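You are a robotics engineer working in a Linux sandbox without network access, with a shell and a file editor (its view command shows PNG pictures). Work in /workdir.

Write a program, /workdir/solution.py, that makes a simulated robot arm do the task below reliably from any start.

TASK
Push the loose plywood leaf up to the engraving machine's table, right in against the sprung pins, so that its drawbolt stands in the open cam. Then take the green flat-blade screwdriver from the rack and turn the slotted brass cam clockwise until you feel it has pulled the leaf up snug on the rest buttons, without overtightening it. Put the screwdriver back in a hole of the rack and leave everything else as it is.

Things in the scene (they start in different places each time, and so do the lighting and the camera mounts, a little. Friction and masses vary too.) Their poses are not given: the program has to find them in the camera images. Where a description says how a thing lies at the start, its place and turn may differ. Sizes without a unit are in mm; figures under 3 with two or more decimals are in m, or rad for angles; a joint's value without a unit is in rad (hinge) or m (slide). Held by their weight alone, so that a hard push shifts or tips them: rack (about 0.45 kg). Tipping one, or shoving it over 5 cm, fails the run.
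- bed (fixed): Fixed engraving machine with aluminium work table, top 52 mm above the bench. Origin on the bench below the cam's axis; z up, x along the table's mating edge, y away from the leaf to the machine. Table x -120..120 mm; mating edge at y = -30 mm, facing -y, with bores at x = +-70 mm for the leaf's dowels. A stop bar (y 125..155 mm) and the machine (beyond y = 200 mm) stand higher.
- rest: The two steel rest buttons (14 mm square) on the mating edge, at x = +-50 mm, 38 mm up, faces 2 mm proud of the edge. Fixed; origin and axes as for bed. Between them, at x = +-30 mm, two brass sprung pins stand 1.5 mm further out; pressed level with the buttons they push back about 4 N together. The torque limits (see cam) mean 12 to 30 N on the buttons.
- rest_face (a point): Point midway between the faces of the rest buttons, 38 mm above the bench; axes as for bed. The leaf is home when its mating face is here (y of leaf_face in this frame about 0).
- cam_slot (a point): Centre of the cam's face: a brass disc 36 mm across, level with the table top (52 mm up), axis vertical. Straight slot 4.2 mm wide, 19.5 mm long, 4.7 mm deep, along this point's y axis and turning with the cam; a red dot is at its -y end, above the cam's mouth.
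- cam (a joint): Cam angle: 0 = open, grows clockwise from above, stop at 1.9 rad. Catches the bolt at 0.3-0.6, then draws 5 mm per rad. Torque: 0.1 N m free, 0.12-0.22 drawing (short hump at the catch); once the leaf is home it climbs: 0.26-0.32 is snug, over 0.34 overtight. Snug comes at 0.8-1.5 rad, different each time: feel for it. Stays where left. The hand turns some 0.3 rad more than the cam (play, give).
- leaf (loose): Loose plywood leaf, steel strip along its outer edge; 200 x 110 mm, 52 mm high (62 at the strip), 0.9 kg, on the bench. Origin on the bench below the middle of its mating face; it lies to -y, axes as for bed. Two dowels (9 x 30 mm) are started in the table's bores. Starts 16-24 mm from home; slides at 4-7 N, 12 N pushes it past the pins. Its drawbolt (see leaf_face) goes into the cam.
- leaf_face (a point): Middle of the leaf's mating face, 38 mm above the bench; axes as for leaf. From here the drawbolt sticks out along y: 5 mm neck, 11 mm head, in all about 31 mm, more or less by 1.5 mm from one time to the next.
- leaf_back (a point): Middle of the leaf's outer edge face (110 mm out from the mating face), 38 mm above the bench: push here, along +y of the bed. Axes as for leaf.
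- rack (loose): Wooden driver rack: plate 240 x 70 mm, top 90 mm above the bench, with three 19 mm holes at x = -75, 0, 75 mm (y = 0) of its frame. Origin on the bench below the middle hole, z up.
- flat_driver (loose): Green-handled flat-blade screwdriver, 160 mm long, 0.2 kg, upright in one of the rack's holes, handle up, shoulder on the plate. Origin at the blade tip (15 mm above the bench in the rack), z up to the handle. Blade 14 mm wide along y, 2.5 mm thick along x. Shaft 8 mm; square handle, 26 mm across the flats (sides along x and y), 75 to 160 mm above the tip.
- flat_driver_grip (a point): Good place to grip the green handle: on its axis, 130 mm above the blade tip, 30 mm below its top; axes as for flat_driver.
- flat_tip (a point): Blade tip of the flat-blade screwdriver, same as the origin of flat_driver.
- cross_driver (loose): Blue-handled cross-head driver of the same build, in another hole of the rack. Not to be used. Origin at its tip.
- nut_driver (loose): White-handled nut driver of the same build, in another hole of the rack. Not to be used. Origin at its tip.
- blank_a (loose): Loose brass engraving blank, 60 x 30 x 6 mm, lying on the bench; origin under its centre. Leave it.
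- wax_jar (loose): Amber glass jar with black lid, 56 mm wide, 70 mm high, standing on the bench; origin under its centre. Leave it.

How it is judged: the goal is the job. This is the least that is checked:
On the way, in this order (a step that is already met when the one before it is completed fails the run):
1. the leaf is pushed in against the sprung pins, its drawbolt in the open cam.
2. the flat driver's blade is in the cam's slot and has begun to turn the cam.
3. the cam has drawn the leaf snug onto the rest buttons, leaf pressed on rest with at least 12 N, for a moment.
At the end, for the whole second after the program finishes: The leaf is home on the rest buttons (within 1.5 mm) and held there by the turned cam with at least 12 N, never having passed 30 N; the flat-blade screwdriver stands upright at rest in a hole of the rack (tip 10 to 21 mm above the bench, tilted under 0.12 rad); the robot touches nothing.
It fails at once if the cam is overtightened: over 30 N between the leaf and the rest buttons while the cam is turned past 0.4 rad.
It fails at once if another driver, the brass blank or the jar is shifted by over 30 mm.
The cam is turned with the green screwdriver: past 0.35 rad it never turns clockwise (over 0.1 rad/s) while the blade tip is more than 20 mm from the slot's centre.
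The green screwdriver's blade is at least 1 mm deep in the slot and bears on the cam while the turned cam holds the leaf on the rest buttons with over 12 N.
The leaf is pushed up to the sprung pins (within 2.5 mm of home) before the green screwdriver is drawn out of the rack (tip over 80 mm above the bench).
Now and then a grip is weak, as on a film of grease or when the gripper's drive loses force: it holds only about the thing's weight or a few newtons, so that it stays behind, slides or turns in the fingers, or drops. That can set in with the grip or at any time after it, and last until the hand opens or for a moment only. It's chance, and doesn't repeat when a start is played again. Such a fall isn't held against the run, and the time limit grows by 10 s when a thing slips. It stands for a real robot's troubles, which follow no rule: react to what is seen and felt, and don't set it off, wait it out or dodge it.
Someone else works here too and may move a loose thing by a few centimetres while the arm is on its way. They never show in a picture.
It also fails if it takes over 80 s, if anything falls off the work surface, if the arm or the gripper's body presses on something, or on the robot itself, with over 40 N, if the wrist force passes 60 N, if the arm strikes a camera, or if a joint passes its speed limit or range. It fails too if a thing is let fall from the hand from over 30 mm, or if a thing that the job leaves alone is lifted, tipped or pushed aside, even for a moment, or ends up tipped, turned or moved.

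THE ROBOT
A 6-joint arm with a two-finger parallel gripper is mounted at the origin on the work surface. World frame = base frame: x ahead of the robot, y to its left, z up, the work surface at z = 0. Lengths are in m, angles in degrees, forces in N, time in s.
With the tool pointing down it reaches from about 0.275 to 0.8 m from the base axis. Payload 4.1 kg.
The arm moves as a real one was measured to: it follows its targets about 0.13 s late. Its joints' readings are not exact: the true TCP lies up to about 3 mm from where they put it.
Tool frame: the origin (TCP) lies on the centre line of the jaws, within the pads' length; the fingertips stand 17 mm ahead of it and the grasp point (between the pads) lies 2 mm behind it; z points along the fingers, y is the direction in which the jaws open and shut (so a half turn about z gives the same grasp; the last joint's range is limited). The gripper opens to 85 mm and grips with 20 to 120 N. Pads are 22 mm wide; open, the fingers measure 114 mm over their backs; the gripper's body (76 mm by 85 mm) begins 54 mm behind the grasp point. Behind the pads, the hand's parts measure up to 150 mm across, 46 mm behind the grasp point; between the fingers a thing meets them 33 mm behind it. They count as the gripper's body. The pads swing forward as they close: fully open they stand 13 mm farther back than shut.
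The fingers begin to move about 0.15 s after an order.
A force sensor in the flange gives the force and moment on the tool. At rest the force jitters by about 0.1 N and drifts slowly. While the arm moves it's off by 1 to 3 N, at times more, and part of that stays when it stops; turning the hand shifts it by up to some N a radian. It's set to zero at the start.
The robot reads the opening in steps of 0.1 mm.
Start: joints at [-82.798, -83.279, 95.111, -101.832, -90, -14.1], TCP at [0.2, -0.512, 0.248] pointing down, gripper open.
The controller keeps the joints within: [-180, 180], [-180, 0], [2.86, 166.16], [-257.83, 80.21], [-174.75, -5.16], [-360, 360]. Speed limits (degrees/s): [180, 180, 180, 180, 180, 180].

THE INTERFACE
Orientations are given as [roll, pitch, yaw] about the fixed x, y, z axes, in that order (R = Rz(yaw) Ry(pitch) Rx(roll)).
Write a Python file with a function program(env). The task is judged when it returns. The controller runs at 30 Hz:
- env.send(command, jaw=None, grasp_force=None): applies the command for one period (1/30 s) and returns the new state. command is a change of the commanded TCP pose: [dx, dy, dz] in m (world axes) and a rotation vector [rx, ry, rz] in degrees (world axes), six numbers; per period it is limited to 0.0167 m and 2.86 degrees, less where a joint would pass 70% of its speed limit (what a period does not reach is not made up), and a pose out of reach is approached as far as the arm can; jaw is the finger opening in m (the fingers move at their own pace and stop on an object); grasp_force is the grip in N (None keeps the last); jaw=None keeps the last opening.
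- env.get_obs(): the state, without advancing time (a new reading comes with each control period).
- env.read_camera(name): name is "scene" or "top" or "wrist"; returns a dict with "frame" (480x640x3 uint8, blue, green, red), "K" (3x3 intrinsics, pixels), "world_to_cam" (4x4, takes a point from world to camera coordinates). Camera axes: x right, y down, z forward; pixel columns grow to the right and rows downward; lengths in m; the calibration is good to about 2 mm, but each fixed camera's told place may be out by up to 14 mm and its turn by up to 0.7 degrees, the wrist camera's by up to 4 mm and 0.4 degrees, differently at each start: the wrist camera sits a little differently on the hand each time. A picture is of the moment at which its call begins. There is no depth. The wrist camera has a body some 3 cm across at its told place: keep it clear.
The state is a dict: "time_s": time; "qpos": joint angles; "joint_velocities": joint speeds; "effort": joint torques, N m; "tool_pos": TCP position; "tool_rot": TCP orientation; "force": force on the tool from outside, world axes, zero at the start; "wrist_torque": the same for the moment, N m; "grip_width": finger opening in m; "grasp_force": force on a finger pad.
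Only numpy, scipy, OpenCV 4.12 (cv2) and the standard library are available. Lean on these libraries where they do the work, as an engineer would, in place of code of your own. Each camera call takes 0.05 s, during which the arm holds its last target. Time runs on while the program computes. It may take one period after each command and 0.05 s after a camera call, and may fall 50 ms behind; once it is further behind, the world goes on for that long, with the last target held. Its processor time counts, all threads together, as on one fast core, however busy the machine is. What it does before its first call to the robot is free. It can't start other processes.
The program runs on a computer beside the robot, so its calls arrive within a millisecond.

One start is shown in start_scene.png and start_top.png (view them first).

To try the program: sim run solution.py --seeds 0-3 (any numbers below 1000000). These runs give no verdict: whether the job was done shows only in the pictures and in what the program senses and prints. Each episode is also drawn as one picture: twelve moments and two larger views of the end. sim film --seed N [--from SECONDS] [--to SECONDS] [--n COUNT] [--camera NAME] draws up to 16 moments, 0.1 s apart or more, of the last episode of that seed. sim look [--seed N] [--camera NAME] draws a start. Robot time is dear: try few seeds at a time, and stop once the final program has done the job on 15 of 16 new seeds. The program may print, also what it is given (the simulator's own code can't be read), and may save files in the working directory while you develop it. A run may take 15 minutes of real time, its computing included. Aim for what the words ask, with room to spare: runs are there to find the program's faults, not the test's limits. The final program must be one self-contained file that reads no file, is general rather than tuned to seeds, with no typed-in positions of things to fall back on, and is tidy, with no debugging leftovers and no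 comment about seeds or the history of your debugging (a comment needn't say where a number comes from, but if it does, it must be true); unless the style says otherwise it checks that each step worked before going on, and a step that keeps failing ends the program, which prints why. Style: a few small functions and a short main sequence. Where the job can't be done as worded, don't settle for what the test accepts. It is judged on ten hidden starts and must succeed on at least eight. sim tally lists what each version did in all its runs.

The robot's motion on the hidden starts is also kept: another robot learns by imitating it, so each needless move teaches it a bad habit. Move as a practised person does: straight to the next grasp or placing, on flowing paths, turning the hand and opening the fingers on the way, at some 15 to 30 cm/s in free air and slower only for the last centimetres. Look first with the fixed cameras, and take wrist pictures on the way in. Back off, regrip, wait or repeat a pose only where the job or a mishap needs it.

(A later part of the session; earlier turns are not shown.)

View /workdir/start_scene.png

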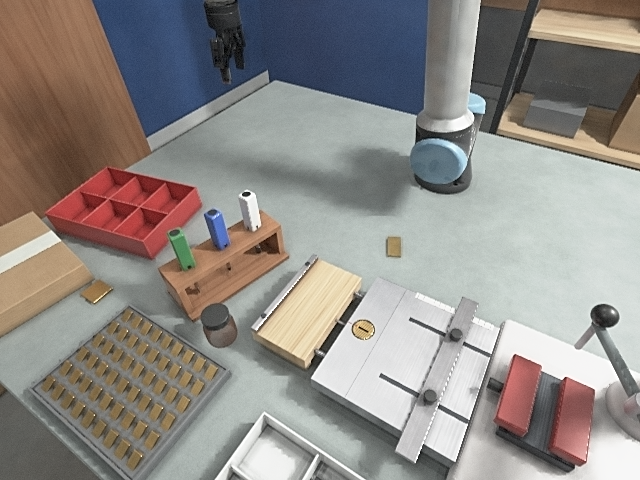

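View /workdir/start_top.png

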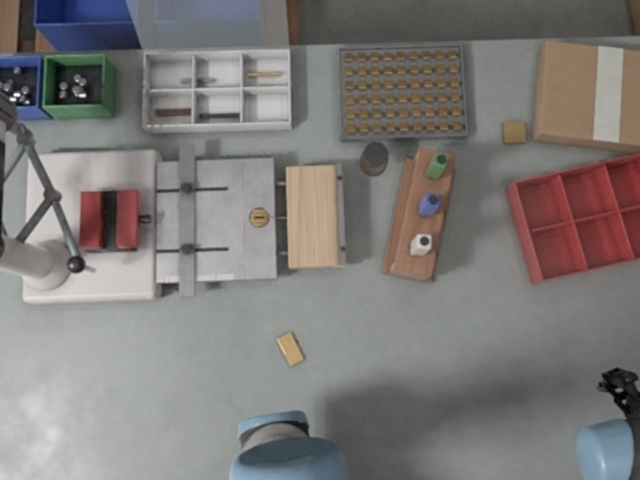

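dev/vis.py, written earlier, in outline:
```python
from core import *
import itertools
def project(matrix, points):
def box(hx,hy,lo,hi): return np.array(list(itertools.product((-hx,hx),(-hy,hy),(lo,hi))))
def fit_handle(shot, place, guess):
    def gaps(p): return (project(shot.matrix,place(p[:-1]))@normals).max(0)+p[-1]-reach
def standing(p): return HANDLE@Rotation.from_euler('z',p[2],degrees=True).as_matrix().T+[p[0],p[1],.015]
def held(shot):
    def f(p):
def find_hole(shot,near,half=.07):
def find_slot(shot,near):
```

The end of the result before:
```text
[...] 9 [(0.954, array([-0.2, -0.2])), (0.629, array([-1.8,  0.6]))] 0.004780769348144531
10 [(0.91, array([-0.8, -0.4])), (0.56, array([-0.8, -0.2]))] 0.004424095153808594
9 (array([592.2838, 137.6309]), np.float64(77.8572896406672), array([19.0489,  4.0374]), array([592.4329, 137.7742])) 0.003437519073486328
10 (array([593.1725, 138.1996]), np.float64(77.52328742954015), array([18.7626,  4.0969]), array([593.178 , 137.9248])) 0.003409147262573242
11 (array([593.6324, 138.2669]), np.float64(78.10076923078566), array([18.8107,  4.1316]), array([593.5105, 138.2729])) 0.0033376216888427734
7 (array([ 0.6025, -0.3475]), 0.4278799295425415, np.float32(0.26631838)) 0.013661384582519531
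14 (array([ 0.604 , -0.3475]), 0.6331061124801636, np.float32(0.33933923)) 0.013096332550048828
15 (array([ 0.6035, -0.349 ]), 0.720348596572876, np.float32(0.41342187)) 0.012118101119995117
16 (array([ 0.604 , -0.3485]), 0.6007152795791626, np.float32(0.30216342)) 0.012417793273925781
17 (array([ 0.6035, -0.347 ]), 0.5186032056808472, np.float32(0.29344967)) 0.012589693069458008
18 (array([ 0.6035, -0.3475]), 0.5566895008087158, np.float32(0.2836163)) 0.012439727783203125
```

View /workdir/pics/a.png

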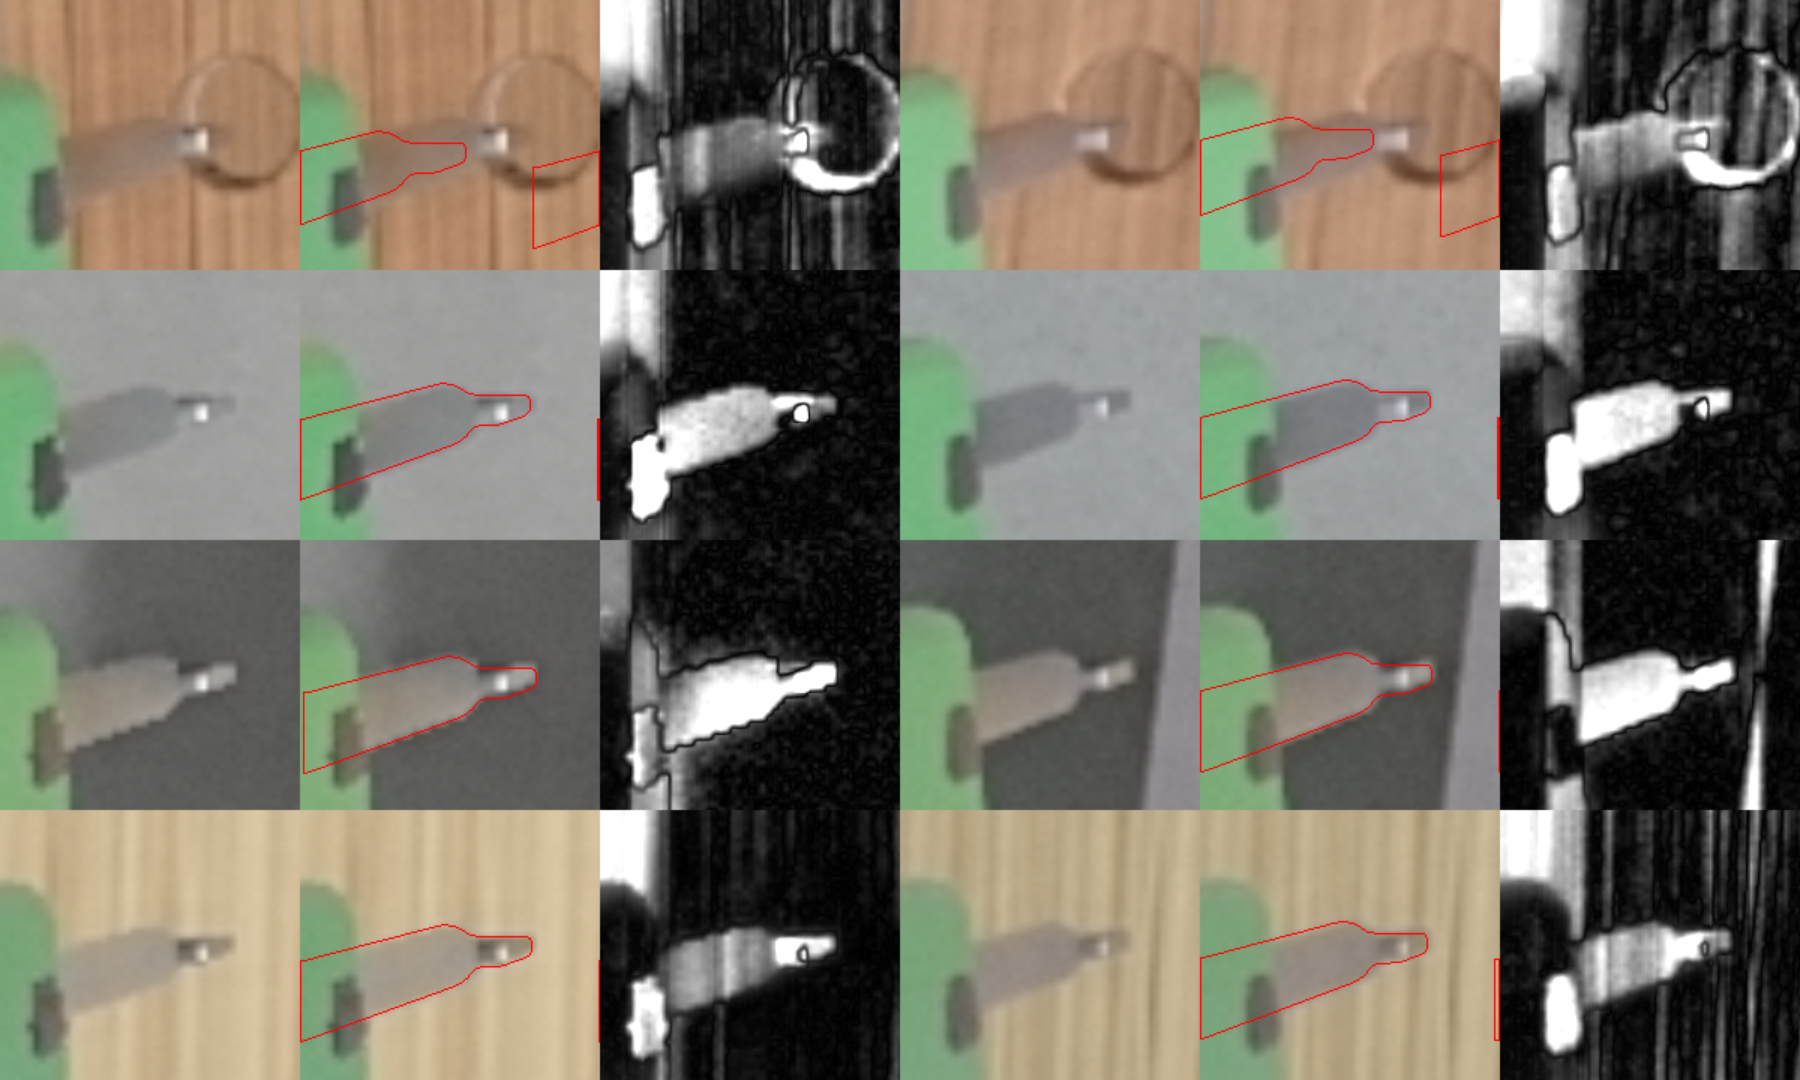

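```bash
cd /workdir; cat > dev/t.py <<'E'
from vis import *
import pickle,glob
np.set_printoptions(precision=4,suppress=True,linewidth=160)
sets=[];ims=[]
for s,g in ((2,(.478,-.261,99)),(3,(.404,-.30,98)),(4,(.603,-.349,110))):
    log,pics=pickle.load(open(f'data/e2_{s}.pkl','rb'))
    off=camera_offset(Shot(pics[1],pics[1]['obs'],np.zeros(3)),.0854)
    S=[Shot(p,p['obs'],off) for p in pics]; sets.append((g,[S[4],S[5]]))
    if s!=3:
      for i in (6,8,10,12,17):
        f=pics[i]['frame'][240:430,320:450]; ims.append(cv2.resize(np.vstack([f,cv2.cvtColor(colour(f,GREEN),8)]),None,fx=1.5,fy=1.5))
cv2.imwrite('pics/a.png',np.hstack(ims))
for f,g in zip(sorted(glob.glob('data/s1*')),((.548,-.347,89),(.423,-.29,75))):
    log,pics=pickle.load(open(f,'rb')); P={p['tag']:p for p in pics}
    off=camera_offset(Shot(P['start'],P['start']['obs'],np.zeros(3)),.0854)
    sets.append((g,[Shot(P[k],P[k]['obs'],off) for k in('g','g2')]))
N=heading(np.arange(0,360,6)); data=[]
for k,(g,S) in enumerate(sets):
    for sh in S:
        c=project(sh.matrix,np.array([*g[:2],.14]))
        cs=[x[:,0] for x in cv2.findContours(colour(sh.frame,GREEN),0,1)[0] if len(x)>100]
        o=min(cs,key=lambda x:np.linalg.norm(x.mean(0)-c)); data.append((k,sh,(o@N).max(0)))
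sph=np.random.default_rng(0).normal(size=(300,3));sph/=np.linalg.norm(sph,axis=1)[:,None]
def res(p):
    a,r,lo,hi=p[:4]*1e-3; H=box(a-r,a-r,lo+r,hi-r); o=[]
    for k,sh,h in data:
        x,y,w=p[4+3*k:7+3*k]; W=H@Rotation.from_euler('z',w,degrees=True).as_matrix().T+[x*1e-3,y*1e-3,.015]
        o.append((project(sh.matrix,(W[:,None]+r*sph).reshape(-1,3))@N).max(0)-h)
    return np.concatenate(o)
r=least_squares(res,np.r_[13,3,75,160,np.ravel([np.array(g)*[1e3,1e3,1] for g,_ in sets])],loss='cauchy');print(r.x,np.median(abs(r.fun)),r.fun.std())
E
python3 dev/t.py
```

View /workdir/pics/a.png

```text
[  12.5126    4.2808   75.9084  159.1691  478.2977 -261.7106  101.135   403.9405 -300.8735   99.513   603.4867 -349.1068  112.4468  548.7488 -347.2472
   96.782   423.3215 -290.0234   76.0215] 0.3693041072678227 0.9682937238886562
```

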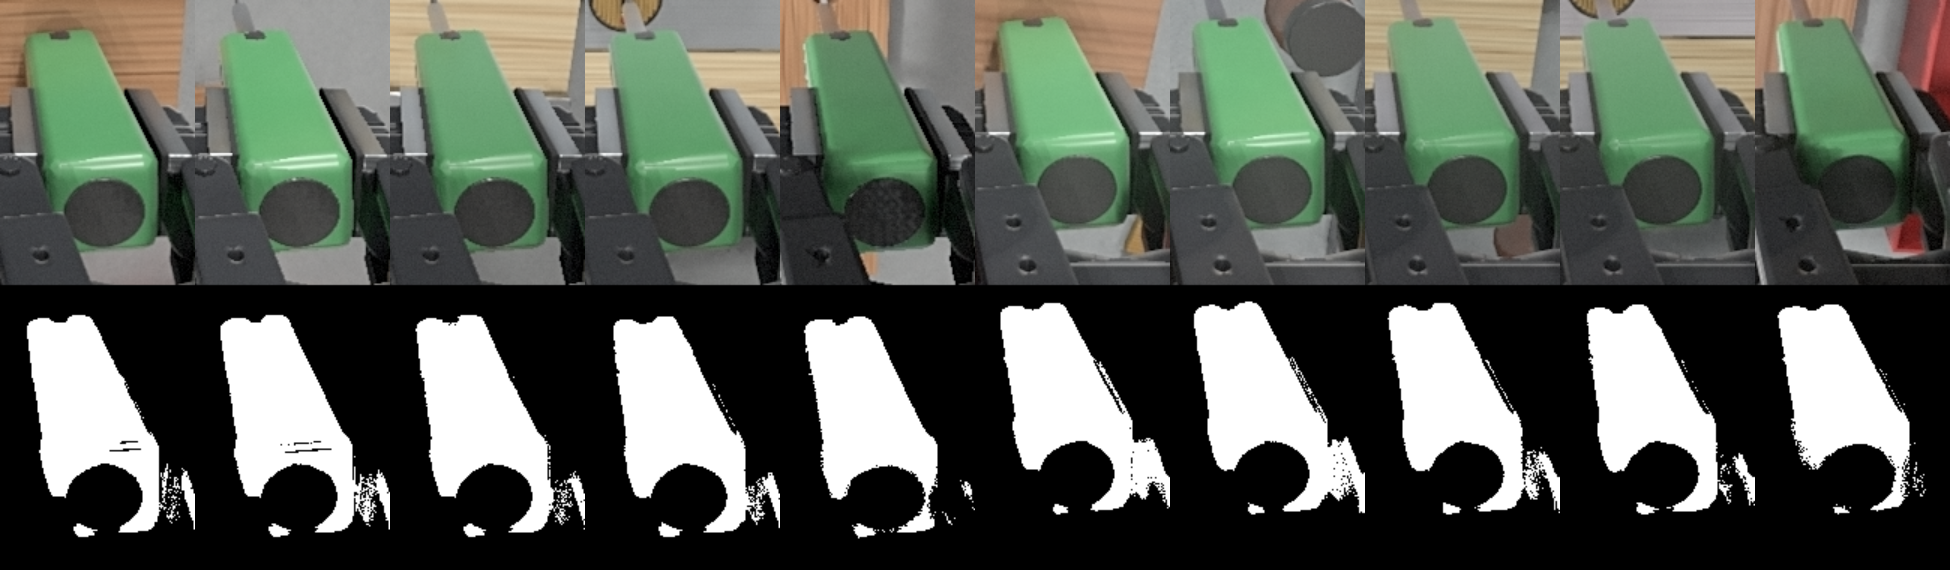

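```bash
cd /workdir; cat > dev/t.py <<'E'
from vis import *
import pickle,glob,time
np.set_printoptions(precision=4,suppress=True,linewidth=160)
def green(im):
    b,g,r=cv2.split(im); return cv2.compare(cv2.subtract(g,cv2.max(b,r)),14,cv2.CMP_GT)
CORE=box(.0083,.0083,.080,.155); N=heading(np.arange(0,360,6))
def fit(shot,place,guess,scale):
    seen = project(shot.matrix, place(guess))
    mask=cv2.morphologyEx(green(shot.frame),cv2.MORPH_CLOSE,np.ones((3,3),np.uint8))
    mask=cv2.medianBlur(green(shot.frame),3)
    size = cv2.contourArea(cv2.convexHull(seen.astype(np.float32)))
    cs=[c[:,0] for c in cv2.findContours(mask, cv2.RETR_EXTERNAL, cv2.CHAIN_APPROX_SIMPLE)[0] if .4*size<cv2.contourArea(c)<4*size]
    outline=min(cs,key=lambda c:np.linalg.norm(c.mean(0)-seen.mean(0)))
    reach=(outline@N).max(0)
    def gaps(p):
        W=place(p); d=W@shot.matrix[2,:3]+shot.matrix[2,3]
        return (project(shot.matrix,W)@N+(.0043*360.7/d)[:,None]).max(0)-reach
    p=guess
    for loss in ('soft_l1','cauchy'):
        r=least_squares(gaps,p,loss=loss,x_scale=scale,max_nfev=12,ftol=1e-3); p=r.x
    return p,np.median(abs(r.fun)),r.fun[::3].round(0).astype(int)
def held(shot):
    def f(p):
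        R=Rotation.from_euler('y',180+p[2],degrees=True).as_matrix()
        return ((CORE-[0,0,.134])@R.T+[p[0],0,p[1]])@shot.tool[:3,:3].T+shot.tool[:3,3]
    return f
def standing(p): return CORE@Rotation.from_euler('z',p[2],degrees=True).as_matrix().T+[p[0],p[1],.015]
for s,g in ((2,(.48,-.26)),(3,(.40,-.31)),(4,(.6,-.35))):
    log,pics=pickle.load(open(f'data/e2_{s}.pkl','rb'))
    off=camera_offset(Shot(pics[1],pics[1]['obs'],np.zeros(3)),.0854); print('seed',s,off)
    S=[Shot(p,p['obs'],off) for p in pics]
    for i in (4,5): print(i,*fit(S[i],standing,[*g,90],[.001,.001,3]))
    if s==3: continue
    for i in range(6,18): print(i,*fit(S[i],held(S[i]),[0,0,0],[.001,.001,1]))
for f in sorted(glob.glob('data/cap*')):
    d=pickle.load(open(f,'rb'))
    for n in ('top','scene'):
        print(n,sorted([int(cv2.contourArea(c)) for c in cv2.findContours(green(d[n]['frame']),0,1)[0]])[-3:],end=' ')
    print()
E
python3 dev/t.py
```

```text
seed 2 [-0.003   0.      0.0003]
4 [  0.4786  -0.2627 101.3609] 0.3433107776122881 [ 0  0  0  0  0  0  0  0  0 -1  0  1  1  0 -1  0 -1  0  0  1]
5 [  0.4784  -0.2618 101.9638] 0.34137023416975865 [ 0  0  0  0  1  0  0  0  0 -1  3  2  1  1  0  0  0  0  0  0]
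6 [ 0.0021 -0.0021 -1.6177] 0.32250644536565076 [ 3  0  0  0  0  0 11 18 14  9  1  0  0  0  0 -2 -1  0  1  4]
7 [ 0.0023 -0.0018 -1.9243] 0.47385963683633747 [ 3  0  0  0  0 -1 12 17 13  9  1  0  0  0  0 -2 -1  0  1  4]
8 [ 0.0027 -0.0026 -0.7506] 0.749934201323768 [ 4  0  0  0  0  0 11 19 14  9  0 -1 -1  0  1 -1 -1  0  1  5]
9 [ 0.0027 -0.0026 -0.874 ] 0.9853755124601093 [ 4  0  0  0  0  0 12 18 14  9 -1 -2 -1  0  1 -1  0  0  1  5]
10 [ 0.0024 -0.0026 -1.8533] 0.4581663526642217 [ 4  0  0  0  0  0 12 18 14  8  1  0  0  0  0 -2 -1  0  1  4]
11 [ 0.0024 -0.0025 -1.6001] 0.579302842741118 [ 4  0  0  0  0  0 12 18 14  8  0  0  0  0  1 -2 -1  0  1  4]
12 [ 0.0025 -0.0024 -1.1178] 0.6006914142564028 [ 4  0  0  0  0  0 12 18 14  8  0 -1  0  0  0 -2  0  0  1  4]
13 [ 0.0023 -0.0023 -1.1573] 1.0597506963687806 [ 4  0  0  0  0  0 12 18 14  8  0 -1 -1  0  1 -2 -1  0  1  4]
14 [ 0.0013 -0.0005 -0.1189] 0.8261086961373394 [ 4  0 -1 -1  0  1 14 20 16 11 -1 -2 -1  0  1 -1  0  0  1  3]
15 [ 0.007   0.0016 -7.7353] 0.9376460363251411 [ 2  0 -2 -2 -1  1  0  0  1  2 -2 -2 -1  0  0  0  0  1  5 11]
16 [ 0.0057  0.0038 -7.8986] 0.670784327530896 [ 0  0  0  1  3  0 -1  0  1  2  0  0  0  0  1 -1 -1  0  4  9]
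17 [ 0.0062  0.0028 -8.2639] 0.5105722463057987 [ 1  0 -1  0  1  0 -1  0  1  2  0  0  0  0  1 -1 -1  0  5 10]
seed 3 [ 0.0005 -0.0005 -0.002 ]
4 [ 0.4043 -0.301  99.657 ] 0.3722041074645688 [ 0  0  0  0  0  0  0  0  0  1  0  0  0  0 -1  0  0  0  1  1]
5 [ 0.4039 -0.3012 98.1988] 0.3059003488669134 [ 0 -1  0  0  0  0  0  0  0 -1  0  0  0  0 -1  0  0  0  0  1]
seed 4 [ 0.0008 -0.0005  0.0033]
4 [  0.6041  -0.3491 112.8475] 0.3948564619744843 [ 0  0  0  0 -1  1  1  1  0 -1  1  0  0  0  0  1  1  1  2  0]
5 [  0.6036  -0.3495 112.4016] 0.4514292448444621 [ 0  0  0  0  1  1  0  0  0 -1  2  1  1  0  0  0  0  1  1  0]
6 [ 0.0011 -0.001  -1.0604] 0.3438700343006911 [ 1  0  0  0  0  0 11 22 17 11  1  0  0  0  0 -2 -1  0  1  0]
7 [ 0.0012 -0.001  -1.2844] 0.524811981303408 [ 1 -1  0  0  0  0 12 22 17 10  1  0  0  0  0 -2 -1  0  1  1]
8 [ 0.0026 -0.0029 -0.7276] 0.9799412334416218 [ 3  0  0  0  0  0 11 21 16 10 -1 -2 -1  0  1 -2  0  0  1  2]
9 [ 0.0028 -0.003  -0.9373] 1.0775112981591164 [ 4  0  0  0  0  0 12 21 16  9 -1 -2 -1  0  1 -2  0  1  1  3]
10 [ 0.0018 -0.002  -1.4693] 0.594914416754051 [ 3  0  0  0  0  0 12 21 16  9  0 -1  0  0  0 -2 -1  0  1  2]
11 [ 0.0021 -0.0024 -1.54  ] 0.588698274423848 [ 3  0 -1  0  0  0 12 21 16  9  0 -1  0  0  0 -2 -1  0  1  3]
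12 [ 0.0021 -0.0023 -1.1987] 0.7553828199341268 [ 3  0  0  0  0  0 12 21 16  9  0 -1 -1  0  0 -1 -1  0  1  3]
13 [ 0.002  -0.0021 -1.2041] 0.8253724631207859 [ 3  0  0  0  0  0 12 21 16  9  0 -1 -1  0  1 -1 -1  0  1  3]
14 [0.0004 0.0008 0.0937] 0.8295142145480838 [ 1  0 -1 -1  0  1 14 28 24 12 -2 -2 -1  0  1 -1 -1  0  1  0]
15 [ 0.0063  0.0014 -7.2088] 1.3468467063393987 [ 2  0 -1 -1  0  3 16 16 12  6 -2 -2 -2 -1  0  0  0  1  6  9]
16 [ 0.008   0.0013 -9.3809] 0.8639570302828474 [ 2  0 -1 -1  0  2  6  6  7  3 -1 -1 -1  0  0 -1  0  1 11 11]
17 [ 0.0075  0.0026 -9.3542] 0.8282836152819897 [ 1  0 -1 -1  0  2  7  7  8  5 -1 -1 -1  0  1 -1  0  1 10 10]
top [211, 3963] scene [566] 
top [1, 153, 4293] scene [402] 
top [0, 123, 3929] scene [524] 
top [257, 4149] scene [527] 
top [223, 4161] scene [555] 
top [0, 191, 3514] scene [526] 
top [0, 155, 4261] scene [570] 
top [229, 4187] scene [545] 
top [207, 4205] scene [661] 
top [161, 4465] scene [499] 
top [1, 117, 1097] scene [436] 
top [159, 4101] scene [496]
```

```bash
cd /workdir; cat > solution.py <<'E'
"""Push the leaf home, draw it snug with the flat screwdriver, and rack the driver again.

Units are m, s, N, N m and degrees. A hand pose is [x, y, z, yaw, pitch], pitch 0 pointing down.
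"""
import itertools
from collections import namedtuple

import cv2
import numpy as np
from scipy.ndimage import map_coordinates
from scipy.optimize import least_squares
from scipy.spatial.transform import Rotation

cv2.setNumThreads(1)

DT = 1 / 30
SENSOR_TO_TCP = 0.245
TABLE_Z, PLATE_Z, RACKED_TIP_Z = 0.052, 0.090, 0.015
SLOT_DEPTH = 0.0047
CAM_TO_HOME, LEAF_DEPTH, PAD_HALF = 0.032, 0.110, 0.011
HOLD = 0.134                    # from the blade tip up to the TCP
CARRY_TIP_Z = 0.118
JAW_READY, GRIP = 0.055, 80
SNUG = 0.292

PLYWOOD = (11, 35, 60), (32, 255, 255)
BRASS = (11, 70, 40), (32, 255, 255)
RACK_WOOD = (3, 50, 30), (22, 255, 255)

Blob = namedtuple("Blob", "centre length width yaw outline")


class Failure(Exception):
    """The job cannot go on."""


class Mishap(Exception):
    """A step with the driver went wrong; it may work after a fresh grip."""


# ---------------------------------------------------------------- geometry

def heading(yaw):
    return np.array([np.cos(np.radians(yaw)), np.sin(np.radians(yaw))])


def bearing(vector):
    return np.degrees(np.arctan2(vector[1], vector[0]))


def nearest(angle, to, period):
    return to + (angle - to + period / 2) % period - period / 2


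def attitude(yaw, pitch):
    return Rotation.from_euler("xyz", [180, pitch, yaw], degrees=True)


def box(half_x, half_y, low, high):
    return np.array(list(itertools.product((-half_x, half_x), (-half_y, half_y), (low, high))))


def project(matrix, points):
    rays = points @ matrix[:, :3].T + matrix[:, 3]
    return rays[..., :2] / rays[..., 2:]


def in_hand(points, slide, tilt):
    """Points of the driver in tool axes, once it has slid and tilted between the pads."""
    return Rotation.from_euler("y", 180 + tilt, degrees=True).apply(np.subtract(points, [0, 0, HOLD + slide]))


# ---------------------------------------------------------------- vision

class Shot:
    """A picture with its projections from world axes and from tool axes."""

    def __init__(self, picture, state, offset):
        tool = np.eye(4)
        tool[:3, :3] = Rotation.from_euler("xyz", state["tool_rot"], degrees=True).as_matrix()
        tool[:3, 3] = state["tool_pos"]
        view = picture["world_to_cam"][:3].copy()
        view[:, 3] += view[:, :3] @ tool[:3, :3] @ offset
        self.frame = picture["frame"]
        self.focal = picture["K"][0, 0]
        self.world = picture["K"] @ view
        self.tool = self.world @ tool

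    def plan(self, z, centre, half, step, matrix=None):
        """The plane at z, drawn to scale, and the map from its pixels to x, y."""
        grid = np.array([[step, 0, centre[0] - half], [0, step, centre[1] - half], [0, 0, z], [0, 0, 1]])
        size = round(2 * half / step)
        image = cv2.warpPerspective(self.frame, (self.world if matrix is None else matrix) @ grid, (size, size),
                                    flags=cv2.INTER_LINEAR | cv2.WARP_INVERSE_MAP)
        return image, grid[:2]


def colour(image, bounds):
    return cv2.inRange(cv2.cvtColor(image, cv2.COLOR_BGR2HSV), *bounds)


def green(image):
    b, g, r = cv2.split(image)
    return cv2.medianBlur(cv2.compare(cv2.subtract(g, cv2.max(b, r)), 12, cv2.CMP_GT), 3)


def shade(image):
    return cv2.GaussianBlur(np.log(cv2.cvtColor(image, cv2.COLOR_BGR2GRAY) + np.float32(15)), (0, 0), 0.9)


def morph(mask, operation, size):
    return cv2.morphologyEx(mask, operation, np.ones((size, size), np.uint8))


def contours(mask):
    return [c[:, 0] for c in cv2.findContours(mask, cv2.RETR_EXTERNAL, cv2.CHAIN_APPROX_NONE)[0] if len(c) > 20]


def blobs(mask, grid):
    step = grid[0, 0]
    for outline in contours(mask):
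        centre, (a, b), yaw = cv2.minAreaRect(outline)
        yield Blob(grid @ [*centre, 1], max(a, b) * step, min(a, b) * step, yaw + 90 * (a < b),
                   outline * step + grid[:, 2])


def camera_offset(shot, opening):
    """The wrist camera's mounting error, from where it sees the tips of the open pads."""
    def outline(grow):
        inner = [(x, s * (opening / 2 - grow), 0.004) for s in (-1, 1) for x in np.linspace(-0.007, 0.006, 6)]
        front = [(0.0095 + grow, s * (opening / 2 + y), 0.004) for s in (-1, 1) for y in np.linspace(0.001, 0.006, 6)]
        return inner + front

    image, points, best = shade(shot.frame), np.array([outline(-0.0005), outline(0.0005)]), np.zeros(3)
    for reach, count in ((0.006, 13), (0.001, 9)):
        shifts = best + np.array(list(itertools.product(np.linspace(-reach, reach, count), repeat=3)))
        pixels = project(shot.tool, points + shifts[:, None, None])
        seen = map_coordinates(image, [pixels[..., 1], pixels[..., 0]], order=1)
        best = shifts[np.sqrt(np.clip(seen[:, 1] - seen[:, 0], 0, None)).mean(1).argmax()]
    return best


def is_leaf(blob):
    return abs(blob.length - 0.203) < 0.016 and abs(blob.width - 0.1) < 0.016


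def is_cam(blob):
    return 0.029 < blob.width and blob.length < 0.044


def spot_bed(shot):
    """Rough place of the cam and direction of the bed's y axis, from the top camera."""
    image, grid = shot.plan(TABLE_Z, (0.5, 0), 0.55, 0.002)
    found = list(blobs(colour(image, PLYWOOD), grid))
    for leaf, cam in itertools.product(filter(is_leaf, found), filter(is_cam, found)):
        if abs(np.linalg.norm(cam.centre - leaf.centre) - 0.09) < 0.03:
            return cam.centre, nearest(leaf.yaw + 90, bearing(cam.centre - leaf.centre), 180)
    return None


def spot_handle(shot):
    """Rough place of the green handle in the rack, from the top camera."""
    image, grid = shot.plan(0.14, (0.5, 0), 0.55, 0.002)
    found = [b for b in blobs(morph(green(image), cv2.MORPH_CLOSE, 3), grid) if b.length < 0.08 and 0.015 < b.width < 0.05]
    return max(found, key=lambda b: b.length * b.width).centre if found else None


def find_leaf(shot, face, yaw):
    """Middle of the leaf's mating face and the direction it faces."""
    image, grid = shot.plan(TABLE_Z, face - 0.05 * heading(yaw), 0.17, 0.001)
    for leaf in filter(is_leaf, blobs(morph(colour(image, PLYWOOD), cv2.MORPH_OPEN, 7), grid)):
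        if project(shot.world, np.insert(leaf.outline, 2, TABLE_Z, axis=1))[:, 1].min() > 3:
            yaw = nearest(leaf.yaw + 90, yaw, 180)
            return leaf.centre + heading(yaw) * leaf.width / 2, yaw
    return None


def find_gap(shot, face, yaw):
    """How far the leaf's mating face is from home, measured from the near rim of the cam."""
    image, grid = shot.plan(TABLE_Z, face, 0.05, 0.0005)
    found = list(blobs(morph(colour(image, PLYWOOD), cv2.MORPH_OPEN, 11), grid))
    along, across = heading(yaw), heading(yaw + 90)
    leaves = [b.outline - face for b in found if b.length > 0.08]
    cams = [b.outline - face for b in found if 0.015 < b.length < 0.044 and (b.centre - face) @ along > 0.01]
    if not leaves or not cams:
        return None
    edge = leaves[0][(abs(leaves[0] @ across) < 0.025) & (leaves[0] @ along > -0.03)] @ along
    return (cams[0] @ along).min() + 0.018 - CAM_TO_HOME - np.median(edge)


def fit_handle(shot, place, guess, scale):
    """Fit the rounded handle's outline to the green blob; place maps (points, pose) to the world."""
    core, radius, normals = box(0.0083, 0.0083, 0.080, 0.155), 0.0043, heading(np.arange(0, 360, 6))
    expected = project(shot.world, place(core, guess))
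    area = cv2.contourArea(cv2.convexHull(expected.astype(np.float32)))
    found = [c for c in contours(green(shot.frame)) if 0.5 * area < cv2.contourArea(c) < 5 * area]
    if not found:
        return None
    reach = (min(found, key=lambda c: np.linalg.norm(c.mean(0) - expected.mean(0))) @ normals).max(0)

    def gaps(pose):
        points = place(core, pose)
        rounding = radius * shot.focal / (points @ shot.world[2, :3] + shot.world[2, 3])
        return (project(shot.world, points) @ normals + rounding[:, None]).max(0) - reach

    for loss in ("soft_l1", "cauchy"):
        fit = least_squares(gaps, guess, loss=loss, x_scale=scale, max_nfev=25, ftol=1e-3)
        guess = fit.x
    return fit.x if np.median(abs(fit.fun)) < 2.5 else None


def find_handle(shot, near, yaw):
    """Place and turn of the green handle standing in the rack."""
    def standing(points, pose):
        return Rotation.from_euler("z", pose[2], degrees=True).apply(points) + [*pose[:2], RACKED_TIP_Z]

    pose = fit_handle(shot, standing, [*near, yaw], [0.01, 0.01, 5])
    if pose is None or np.linalg.norm(pose[:2] - near) > 0.1:
        return None
    return pose[:2], nearest(pose[2], yaw, 90)


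def handle_rows(shot):
    """Picture rows of the held handle's lower end and of the front of its black cap."""
    middle = project(shot.tool, np.array([0.005, 0, 0.015]))
    for outline in contours(green(shot.frame)):
        if len(outline) > 150 and cv2.pointPolygonTest(outline, middle, True) > -25:
            body = cv2.fillPoly(np.zeros(shot.frame.shape[:2], np.uint8), [outline], 255) & green(shot.frame)
            hull = cv2.fillConvexPoly(np.zeros_like(body), cv2.convexHull(outline), 255)
            holes = contours(morph(hull & ~body, cv2.MORPH_OPEN, 9))
            if holes:
                return np.array([outline[:, 1].min(), max(holes, key=cv2.contourArea)[:, 1].min()], float)
    return None


def find_slip(shot, gripped_rows):
    """How far the driver has slid and tilted in the fingers since the picture taken at the grip."""
    rows = handle_rows(shot)
    if rows is None:
        return None

    def model(slip):
        return project(shot.tool, in_hand([[0.0115, 0, 0.077], [0.01, 0, 0.16]], *slip))[:, 1]

    return least_squares(lambda slip: model(slip) - model((0, 0)) - (rows - gripped_rows), [0, 0], x_scale=[0.001, 1]).x


def find_tip(shot, slide, tilt):
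    """The blade's tip in tool axes, by matching its outline against a plain background."""
    tip, step = in_hand([0, 0, 0], slide, tilt), 0.0002
    image, grid = shot.plan(tip[2], tip[:2] - [0.004, 0], 0.02, step, shot.tool)
    steel = np.linalg.norm(image - np.median(image, axis=0), axis=2)
    steel = np.minimum(steel / (np.percentile(steel, 95) + 1), 1).astype(np.float32)
    to_plan = np.linalg.solve(shot.tool @ np.vstack([grid, [0, 0, tip[2]], [0, 0, 1]]), shot.tool)
    shaft = [[*(0.004 * heading(a)), z] for a in range(0, 360, 30) for z in (0.014, 0.075)]
    model = np.zeros(steel.shape, np.uint8)
    for part in (box(0.007, 0.00125, 0, 0.014), shaft):
        corners = project(to_plan, in_hand(part, slide, tilt))
        cv2.fillConvexPoly(model, cv2.convexHull((corners * 16).astype(np.int32)), 255, cv2.LINE_AA, 4)
    template = cv2.GaussianBlur(model.astype(np.float32), (0, 0), 3)[55:145, 70:170]
    _, score, _, (u, v) = cv2.minMaxLoc(cv2.matchTemplate(steel[35:165, 45:195], template, cv2.TM_CCOEFF_NORMED))
    return tip + [(u - 25) * step, (v - 20) * step, 0] if score > 0.82 else None


def find_slot(shot, near):
    """Centre and direction of the cam's slot."""
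    image, grid = shot.plan(TABLE_Z, near, 0.06, 0.0004)
    for cam in filter(is_cam, blobs(morph(colour(image, BRASS), cv2.MORPH_CLOSE, 5), grid)):
        face, fine = shot.plan(TABLE_Z, cam.centre, 0.015, 0.0002)
        red, disc = face[..., 2], cv2.circle(np.zeros(face.shape[:2], np.uint8), (75, 75), 65, 1, -1)
        dark = disc * (red < np.percentile(red[disc > 0], [3, 55]).mean())
        for slot in blobs(morph(dark, cv2.MORPH_OPEN, 5), fine):
            if 0.016 < slot.length < 0.024 and slot.width < 0.006:
                line = cv2.fitLine(slot.outline.astype(np.float32), cv2.DIST_L2, 0, 0, 0).ravel()
                return slot.outline.mean(0), bearing(line)
    return None


def find_hole(shot, near):
    """Centre of the rack's empty hole: the best ring of edges with wood all round it."""
    image, grid = shot.plan(PLATE_Z, near, 0.075, 0.0005)
    gx, gy = (cv2.Scharr(shade(image), -1, *axis, scale=1 / 32) for axis in ((1, 0), (0, 1)))
    strength = gx * gx + gy * gy + 0.012 ** 2
    v, u = np.mgrid[-30:31, -30:31]
    radius, angle = np.hypot(u, v), np.arctan2(v, u)
    ring = np.exp(-(radius - 19) ** 2 / 3)
    ring /= ring.sum()
    score = (cv2.filter2D((gx * gx - gy * gy) / strength, -1, ring * np.cos(2 * angle))
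             + cv2.filter2D(2 * gx * gy / strength, -1, ring * np.sin(2 * angle)))
    score *= cv2.blur(colour(image, RACK_WOOD), (55, 55)) > 180
    _, best, _, at = cv2.minMaxLoc(score)
    return grid @ [*at, 1] if best > 0.36 else None


# ---------------------------------------------------------------- the arm

class Arm:
    """Moves by overlapping smooth strokes, so that a path flows and can be corrected on the way."""

    def __init__(self, env):
        self.env = env
        self.state = env.get_obs()
        self.pose = np.r_[self.state["tool_pos"], self.state["tool_rot"][2], 0]
        self.goal = self.pose.copy()
        self.strokes = []
        self.jaw = None
        self.holding = False
        self.readings = []
        self.bias = np.zeros((3, 6))
        self.offset = np.zeros(3)
        self.offset = camera_offset(self.look(), self.state["grip_width"])

    def look(self, camera="wrist"):
        state = self.env.get_obs()
        return Shot(self.env.read_camera(camera), state, self.offset * (camera == "wrist"))

    def tick(self):
        self.strokes = [(way, time + DT, span) for way, time, span in self.strokes if time + DT < span]
        to_go = sum(way * (1 + np.cos(np.pi * max(time, 0) / span)) / 2 for way, time, span in self.strokes)
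        step = self.goal - to_go - self.pose
        step /= max(1, np.linalg.norm(step[:3]) / 0.016, np.linalg.norm(step[3:]) / 2.8)
        turn = attitude(*(self.pose + step)[3:]) * attitude(*self.pose[3:]).inv()
        self.pose = self.pose + step
        self.state = self.env.send([*step[:3], *turn.as_rotvec(degrees=True)], self.jaw, GRIP)
        self.readings.append([self.state["tool_rot"][2], *self.state["force"], *self.state["wrist_torque"]])
        if self.holding and self.state["grip_width"] < 0.02:
            self.holding = False
            raise Mishap("the driver fell out of the fingers")

    def move(self, xy=None, z=None, yaw=None, pitch=None, span=None, delay=0.0):
        """Add a stroke to those under way."""
        goal = self.goal.copy()
        for index, value in ((slice(2), xy), (2, z), (3, yaw), (4, pitch)):
            if value is not None:
                goal[index] = value
        way, self.goal = goal - self.goal, goal
        length = np.linalg.norm(way[:3])
        span = span or max(0.25, length / 0.21, 2.4 * length ** 0.5, np.linalg.norm(way[3:]) / 53)
        self.strokes.append((way, -delay, span))

    def left(self):
        return max((span - time for _, time, span in self.strokes), default=0)

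    def run(self, left=0.0):
        while self.left() > left:
            self.tick()

    def wait(self, seconds):
        for _ in range(round(seconds / DT)):
            self.tick()

    def halt(self):
        self.goal, self.strokes = self.pose.copy(), []

    def find(self, finder, *hints):
        """Try the wrist camera now, and twice more as the motion runs out."""
        for pause in (0.15, 0.25, 0):
            found = finder(self.look(), *hints)
            if found is not None:
                return found
            self.wait(pause)
        return None

    def _readings(self, count):
        data = np.array(self.readings[-count:])
        return np.c_[np.ones(len(data)), heading(data[:, 0]).T], data[:, 1:]

    def learn_bias(self):
        """Fit how the force sensor's zero shifts as the hand turns, from the free motion so far."""
        self.bias = np.linalg.lstsq(*self._readings(len(self.readings)), rcond=None)[0]

    def load(self, count=1):
        """Force and moment from outside, averaged over the last readings."""
        terms, values = self._readings(count)
        return (values - terms @ self.bias).mean(0)

    def tare(self, count, axes=slice(6)):
        self.bias[0, axes] += self.load(count)[axes]

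    def side_force(self, below):
        """Level force on a point below the TCP; the moment gives it with far less noise."""
        moment = self.load()[3:]
        return np.array([-moment[1], moment[0]]) / (SENSOR_TO_TCP + below)


class Driver:
    """Where the flat driver was last seen in the rack, and how it sits in the hand."""

    def __init__(self, place, yaw):
        self.place, self.yaw = place, yaw
        self.rows = self.tip = None
        self.slide = self.tilt = 0.0

    def watch(self, shot):
        """Update the blade's place in the hand from a wrist picture."""
        slip = find_slip(shot, self.rows)
        if slip is None:
            raise Mishap("the handle is no longer where the fingers held it")
        if abs(slip[0] - self.slide) > 0.002 or abs(slip[1] - self.tilt) > 1.5:
            self.slide, self.tilt = slip
            self.tip = in_hand([0, 0, 0], *slip)
        tip = find_tip(shot, self.slide, self.tilt)
        print('watch', slip, tip)
        if tip is not None:
            self.tip = tip


def need(found, what):
    if found is None:
        raise Failure(f"cannot see {what}")
    return found


# ---------------------------------------------------------------- the steps

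def press_leaf(arm, face, yaw, force):
    """Slide the leaf forward with the shut fingers until it pushes back firmly."""
    ahead = heading(yaw)
    while -arm.side_force(0) @ ahead < force:
        travel = (arm.goal[:2] - face) @ ahead + LEAF_DEPTH + PAD_HALF
        if travel > 0.045:
            raise Failure("the leaf meets no stop")
        resisting = -arm.side_force(0) @ ahead > 8
        arm.goal[:2] += ahead * DT * (0.006 if resisting else np.interp(travel, [0.010, 0.016], [0.025, 0.009]))
        arm.tick()
    arm.wait(0.15)
    return arm.state["tool_pos"][:2] + ahead * (LEAF_DEPTH + PAD_HALF)


def push_leaf(arm, cam, yaw):
    """Push the leaf up to the pins. Returns the cam's place and the bed's direction."""
    behind = LEAF_DEPTH + PAD_HALF + 0.008
    face = cam - heading(yaw) * (CAM_TO_HOME + 0.02)
    arm.jaw = 0.0
    arm.move(face - heading(yaw) * behind, yaw=yaw)
    arm.run(0.35)
    arm.move(z=0.22, span=0.6)
    arm.run(0.4)
    face, yaw = need(arm.find(find_leaf, face, yaw), "the leaf")
    for attempt, force in enumerate((12, 18)):
        arm.move(face - heading(yaw) * behind, yaw=yaw, span=0.6)
        arm.move(z=0.05)
        arm.run()
        if attempt == 0:
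            arm.learn_bias()
        face = press_leaf(arm, face, yaw, force)
        arm.move(arm.goal[:2] - heading(yaw) * 0.008)
        arm.move(z=0.225, delay=0.1)
        arm.run(0.3)
        gap = need(arm.find(find_gap, face, yaw), "the leaf against the table")
        print('gap', gap)
        if gap < 0.003:
            return face + heading(yaw) * CAM_TO_HOME, yaw
    raise Failure(f"the leaf sticks {gap * 1000:.0f} mm from home")


def reach_handle(arm, driver):
    """Bring the open fingers down round the green handle, following it if the rack is moved."""
    arm.jaw = JAW_READY
    arm.move(driver.place, 0.225, driver.yaw, 0)
    arm.run(0.25)
    for _ in range(4):
        seen = arm.find(find_handle, driver.place, driver.yaw)
        print('handle', seen)
        if seen is None:
            raise Failure("cannot see the green handle in the rack")
        driver.place, driver.yaw = seen
        arm.move(driver.place, yaw=driver.yaw)
        arm.run(0.25)
        arm.move(z=RACKED_TIP_Z + HOLD, span=0.8)
        arm.run(0.55)
        seen = find_handle(arm.look(), driver.place, driver.yaw)
        print('handle', seen)
        if seen is not None and np.linalg.norm(seen[0] - driver.place) < 0.005:
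            driver.place, driver.yaw = seen
            arm.move(driver.place, yaw=driver.yaw)
            arm.run(0.05)
            return
        arm.halt()
        arm.move(z=0.225)
    raise Failure("the green handle does not keep its place")


def close_on(arm, driver):
    arm.jaw = 0.0
    for _ in range(45):
        width = arm.state["grip_width"]
        arm.tick()
        if arm.state["grasp_force"] > 1 and abs(width - arm.state["grip_width"]) < 0.0002:
            break
    arm.wait(0.1)
    driver.rows = handle_rows(arm.look())
    if driver.rows is None or abs(arm.state["grip_width"] - 0.026) > 0.002:
        raise Mishap("the fingers did not close on the handle's flats")
    driver.slide = driver.tilt = 0.0
    driver.tip = in_hand([0, 0, 0], 0, 0)
    arm.holding = True


def aim(arm, driver, xy=None, z=None, yaw=None, **timing):
    """Move the blade's tip, rather than the TCP, with the driver upright."""
    yaw = arm.goal[3] if yaw is None else yaw
    pitch = driver.tilt
    tip = attitude(yaw, pitch).apply(driver.tip)
    arm.move(None if xy is None else xy - tip[:2], None if z is None else z - tip[2], yaw, pitch, **timing)


def tip_height(arm, driver):
    return arm.state["tool_pos"][2] + attitude(*arm.pose[3:]).apply(driver.tip)[2]


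def draw_out(arm, driver):
    aim(arm, driver, z=CARRY_TIP_Z)
    arm.run(0.28)
    driver.watch(arm.look())


def lower_tip(arm, driver, floor, speed):
    """Feel down until the blade touches something or reaches the floor."""
    while tip_height(arm, driver) > floor:
        if arm.load(2)[2] > 4:
            return True
        arm.goal[2] -= speed * DT
        arm.tick()
    return False


def seat_blade(arm, driver, cam, yaw):
    """Carry the driver to the cam and set its blade in the slot."""
    aim(arm, driver, cam, yaw=yaw)
    while np.linalg.norm(arm.state["tool_pos"][:2] - cam) > 0.13:
        arm.tick()
    shot = arm.look()
    driver.watch(shot)
    aim(arm, driver, z=TABLE_Z + 0.05, span=arm.left())
    arm.run(0.25)
    shot = arm.look()
    driver.watch(shot)
    cam, slot_yaw = need(find_slot(shot, cam) or arm.find(find_slot, cam), "the cam's slot")
    print('slot', cam, slot_yaw, yaw)
    aim(arm, driver, cam, yaw=nearest(slot_yaw, yaw, 180), span=0.4)
    aim(arm, driver, z=TABLE_Z + 0.003, span=0.7)
    arm.run()
    arm.wait(0.1)
    arm.tare(4)
    touched = lower_tip(arm, driver, TABLE_Z - SLOT_DEPTH - 0.003, 0.008)
    print('touch', touched, tip_height(arm, driver))
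    arm.goal[2] = arm.state["tool_pos"][2] + 0.0005


def tighten(arm, driver):
    start = arm.goal[3]
    while (torque := arm.load(3)[5]) < SNUG:
        turned = start - arm.goal[3]
        if turned > 125:
            raise Failure("the cam does not come snug")
        arm.goal[3] -= DT * np.clip(130 * (SNUG - torque), 4, 25)
        arm.goal[:2] += DT * np.clip(0.002 * arm.side_force(HOLD), -0.005, 0.005)
        arm.tick()
    arm.wait(0.4)
    print('snug', turned, arm.load(6))
    arm.look()
    while arm.load(2)[5] > 0.1:
        arm.goal[3] += DT * 25
        arm.tick()


def rack_driver(arm, driver):
    draw_out(arm, driver)
    aim(arm, driver, driver.place)
    arm.run(0.4)
    shot = arm.look()
    driver.watch(shot)
    hole = need(arm.find(find_hole, driver.place), "the rack's empty hole")
    print('hole', hole)
    aim(arm, driver, hole, span=0.4)
    arm.run(0.2)
    aim(arm, driver, z=PLATE_Z + 0.004)
    arm.run()
    arm.tare(4)
    print(lower_tip(arm, driver, PLATE_Z - 0.004, 0.02))
    aim(arm, driver, z=RACKED_TIP_Z + 0.004)
    arm.run()
    print(lower_tip(arm, driver, RACKED_TIP_Z - 0.003, 0.01), tip_height(arm, driver))
    arm.goal[2] = arm.state["tool_pos"][2]
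    arm.holding, arm.jaw = False, JAW_READY
    arm.wait(0.35)
    arm.move(z=0.225)
    arm.run()
    print(find_handle(arm.look(), hole, 0))


def program(env):
    arm = Arm(env)
    top = arm.look("top")
    cam, yaw = need(spot_bed(top), "the leaf and the cam")
    place = need(spot_handle(top), "the green handle")
    cam, yaw = push_leaf(arm, cam, yaw)
    driver = Driver(place, bearing(heading(90)))
    reach_handle(arm, driver)
    close_on(arm, driver)
    draw_out(arm, driver)
    seat_blade(arm, driver, cam, yaw)
    tighten(arm, driver)
    rack_driver(arm, driver)
E
sed -i 's/\[0, 0, HOLD + slide\]/[0, 0, HOLD + slide]/' solution.py
cat > dev/t.py <<'E'
import sys;sys.path.insert(0,'.')
from solution import *
import pickle,glob,time
np.set_printoptions(precision=4,suppress=True,linewidth=160)
for s,g,y in ((2,(.48,-.26),81),(3,(.40,-.31),92),(4,(.6,-.35),81)):
    log,pics=pickle.load(open(f'data/e2_{s}.pkl','rb'))
    off=camera_offset(Shot(pics[1],pics[1]['obs'],np.zeros(3)),.0854); print('seed',s,off)
    S=[Shot(p,p['obs'],off) for p in pics]
    print('gap',find_gap(S[3],pics[3]['obs']['tool_pos'][:2]+heading(y)*.128,y))
    for i in (4,5): print(i,find_handle(S[i],np.array(g)+.02,90))
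    if s==3: continue
    r=handle_rows(S[6])
    for i in range(6,18): t=time.time();print(i,handle_rows(S[i]),find_slip(S[i],r),find_tip(S[i],0,0),find_slot(S[i],pics[12]['obs']['tool_pos']),find_hole(S[i],g),round(time.time()-t,3))
for f in sorted(glob.glob('data/cap*')):
    d=pickle.load(open(f,'rb')); s=Shot(d['top'],d['obs'],np.zeros(3)); print(spot_bed(s),spot_handle(s))
print(attitude(0,10).apply(in_hand([0,0,0],0,10)))
E
python3 dev/t.py
```

```text
seed 2 [-0.003   0.      0.0003]
gap None
4 (array([ 0.4786, -0.2626]), np.float64(100.94605673351981))
5 (array([ 0.4785, -0.262 ]), np.float64(101.26659392159428))
6 [260. 361.] [0. 0.] None None None 0.026
7 [260. 360.] [ 0.0004 -0.18  ] None None [ 0.479 -0.26 ] 0.027
8 [259. 360.] [0.0006 0.3067] [-0.0004 -0.0002  0.134 ] None None 0.027
9 [259. 360.] [0.0006 0.3067] [0.0004 0.0002 0.134 ] (array([0.5323, 0.1702]), np.float32(79.82056)) None 0.03
10 [260. 360.] [ 0.0004 -0.18  ] [-0.0002  0.      0.134 ] (array([0.5325, 0.1702]), np.float32(79.99578)) None 0.028
11 [260. 360.] [ 0.0004 -0.18  ] None (array([0.5327, 0.1697]), np.float32(80.774124)) None 0.029
12 [259. 360.] [0.0006 0.3067] None None None 0.029
13 [259. 361.] [0.0002 0.488 ] None None None 0.029
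14 [259. 361.] [0.0002 0.488 ] [-0.      0.0002  0.134 ] None [ 0.479  -0.2625] 0.028
15 [261. 360.] [ 0.0002 -0.6652] None None [ 0.4785 -0.2625] 0.027
16 [261. 360.] [ 0.0002 -0.6652] None None [ 0.4785 -0.261 ] 0.028
17 [262. 360.] [ 0.0001 -1.1489] None None [ 0.479 -0.261] 0.028
seed 3 [ 0.0005 -0.0005 -0.002 ]
gap None
4 (array([ 0.4042, -0.3012]), np.float64(100.3388795989919))
5 (array([ 0.4039, -0.3012]), np.float64(98.37330202709029))
seed 4 [ 0.0008 -0.0005  0.0033]
gap None
4 (array([ 0.6043, -0.3493]), np.float64(113.84518555810268))
5 (array([ 0.6037, -0.3496]), np.float64(111.95524311058387))
6 [252. 346.] [0. 0.] None None None 0.022
7 [252. 346.] [0. 0.] None None [ 0.6025 -0.348 ] 0.021
8 [250. 346.] [0.0003 0.9761] [-0.0004 -0.0006  0.134 ] None None 0.021
9 [250. 345.] [0.0008 0.7917] [-0.0002 -0.0002  0.134 ] (array([0.5923, 0.1375]), np.float32(77.72759)) None 0.023
10 [252. 345.] [ 0.0004 -0.182 ] [-0.0008 -0.0004  0.134 ] (array([0.5931, 0.1381]), np.float32(77.634315)) None 0.022
11 [252. 345.] [ 0.0004 -0.182 ] None (array([0.5936, 0.1382]), np.float32(78.19361)) None 0.031
12 [251. 345.] [0.0006 0.3041] None None None 0.039
13 [251. 345.] [0.0006 0.3041] None None None 0.032
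14 [251. 346.] [0.0002 0.4873] [-0.0006  0.      0.134 ] None [ 0.604  -0.3475] 0.031
15 [253. 346.] [-0.0002 -0.4859] None None [ 0.6035 -0.349 ] 0.028
16 [253. 346.] [-0.0002 -0.4859] None None [ 0.604  -0.3485] 0.03
17 [253. 346.] [-0.0002 -0.4859] None None [ 0.6035 -0.347 ] 0.036
(array([0.441, 0.218]), np.float64(100.30484580993652)) [ 0.5422 -0.3318]
(array([0.5782, 0.1206]), np.float64(78.42481231689453)) [ 0.4313 -0.2909]
(array([0.5474, 0.1718]), np.float64(80.72740173339844)) [ 0.4921 -0.2611]
(array([0.599, 0.145]), np.float64(91.50743579864502)) [ 0.4057 -0.3119]
(array([0.5195, 0.1115]), np.float64(84.5596694946289)) [ 0.4464 -0.3312]
(array([0.5855, 0.1355]), np.float64(79.3803482055664)) [ 0.5896 -0.3451]
(array([0.5215, 0.0755]), np.float64(87.54597473144534)) [ 0.545 -0.287]
(array([0.482, 0.104]), np.float64(84.05313110351562)) [ 0.4272 -0.2265]
(array([0.5385, 0.0965]), np.float64(96.26349067687988)) [ 0.6214 -0.2806]
(array([0.436, 0.273]), np.float64(96.74557971954346)) [ 0.423 -0.247]
(array([0.597, 0.115]), np.float64(81.38435363769531)) [ 0.3851 -0.3547]
(array([0.439, 0.023]), np.float64(79.5625228881836)) [ 0.455 -0.301]
[ 0.    -0.    -0.134]
```

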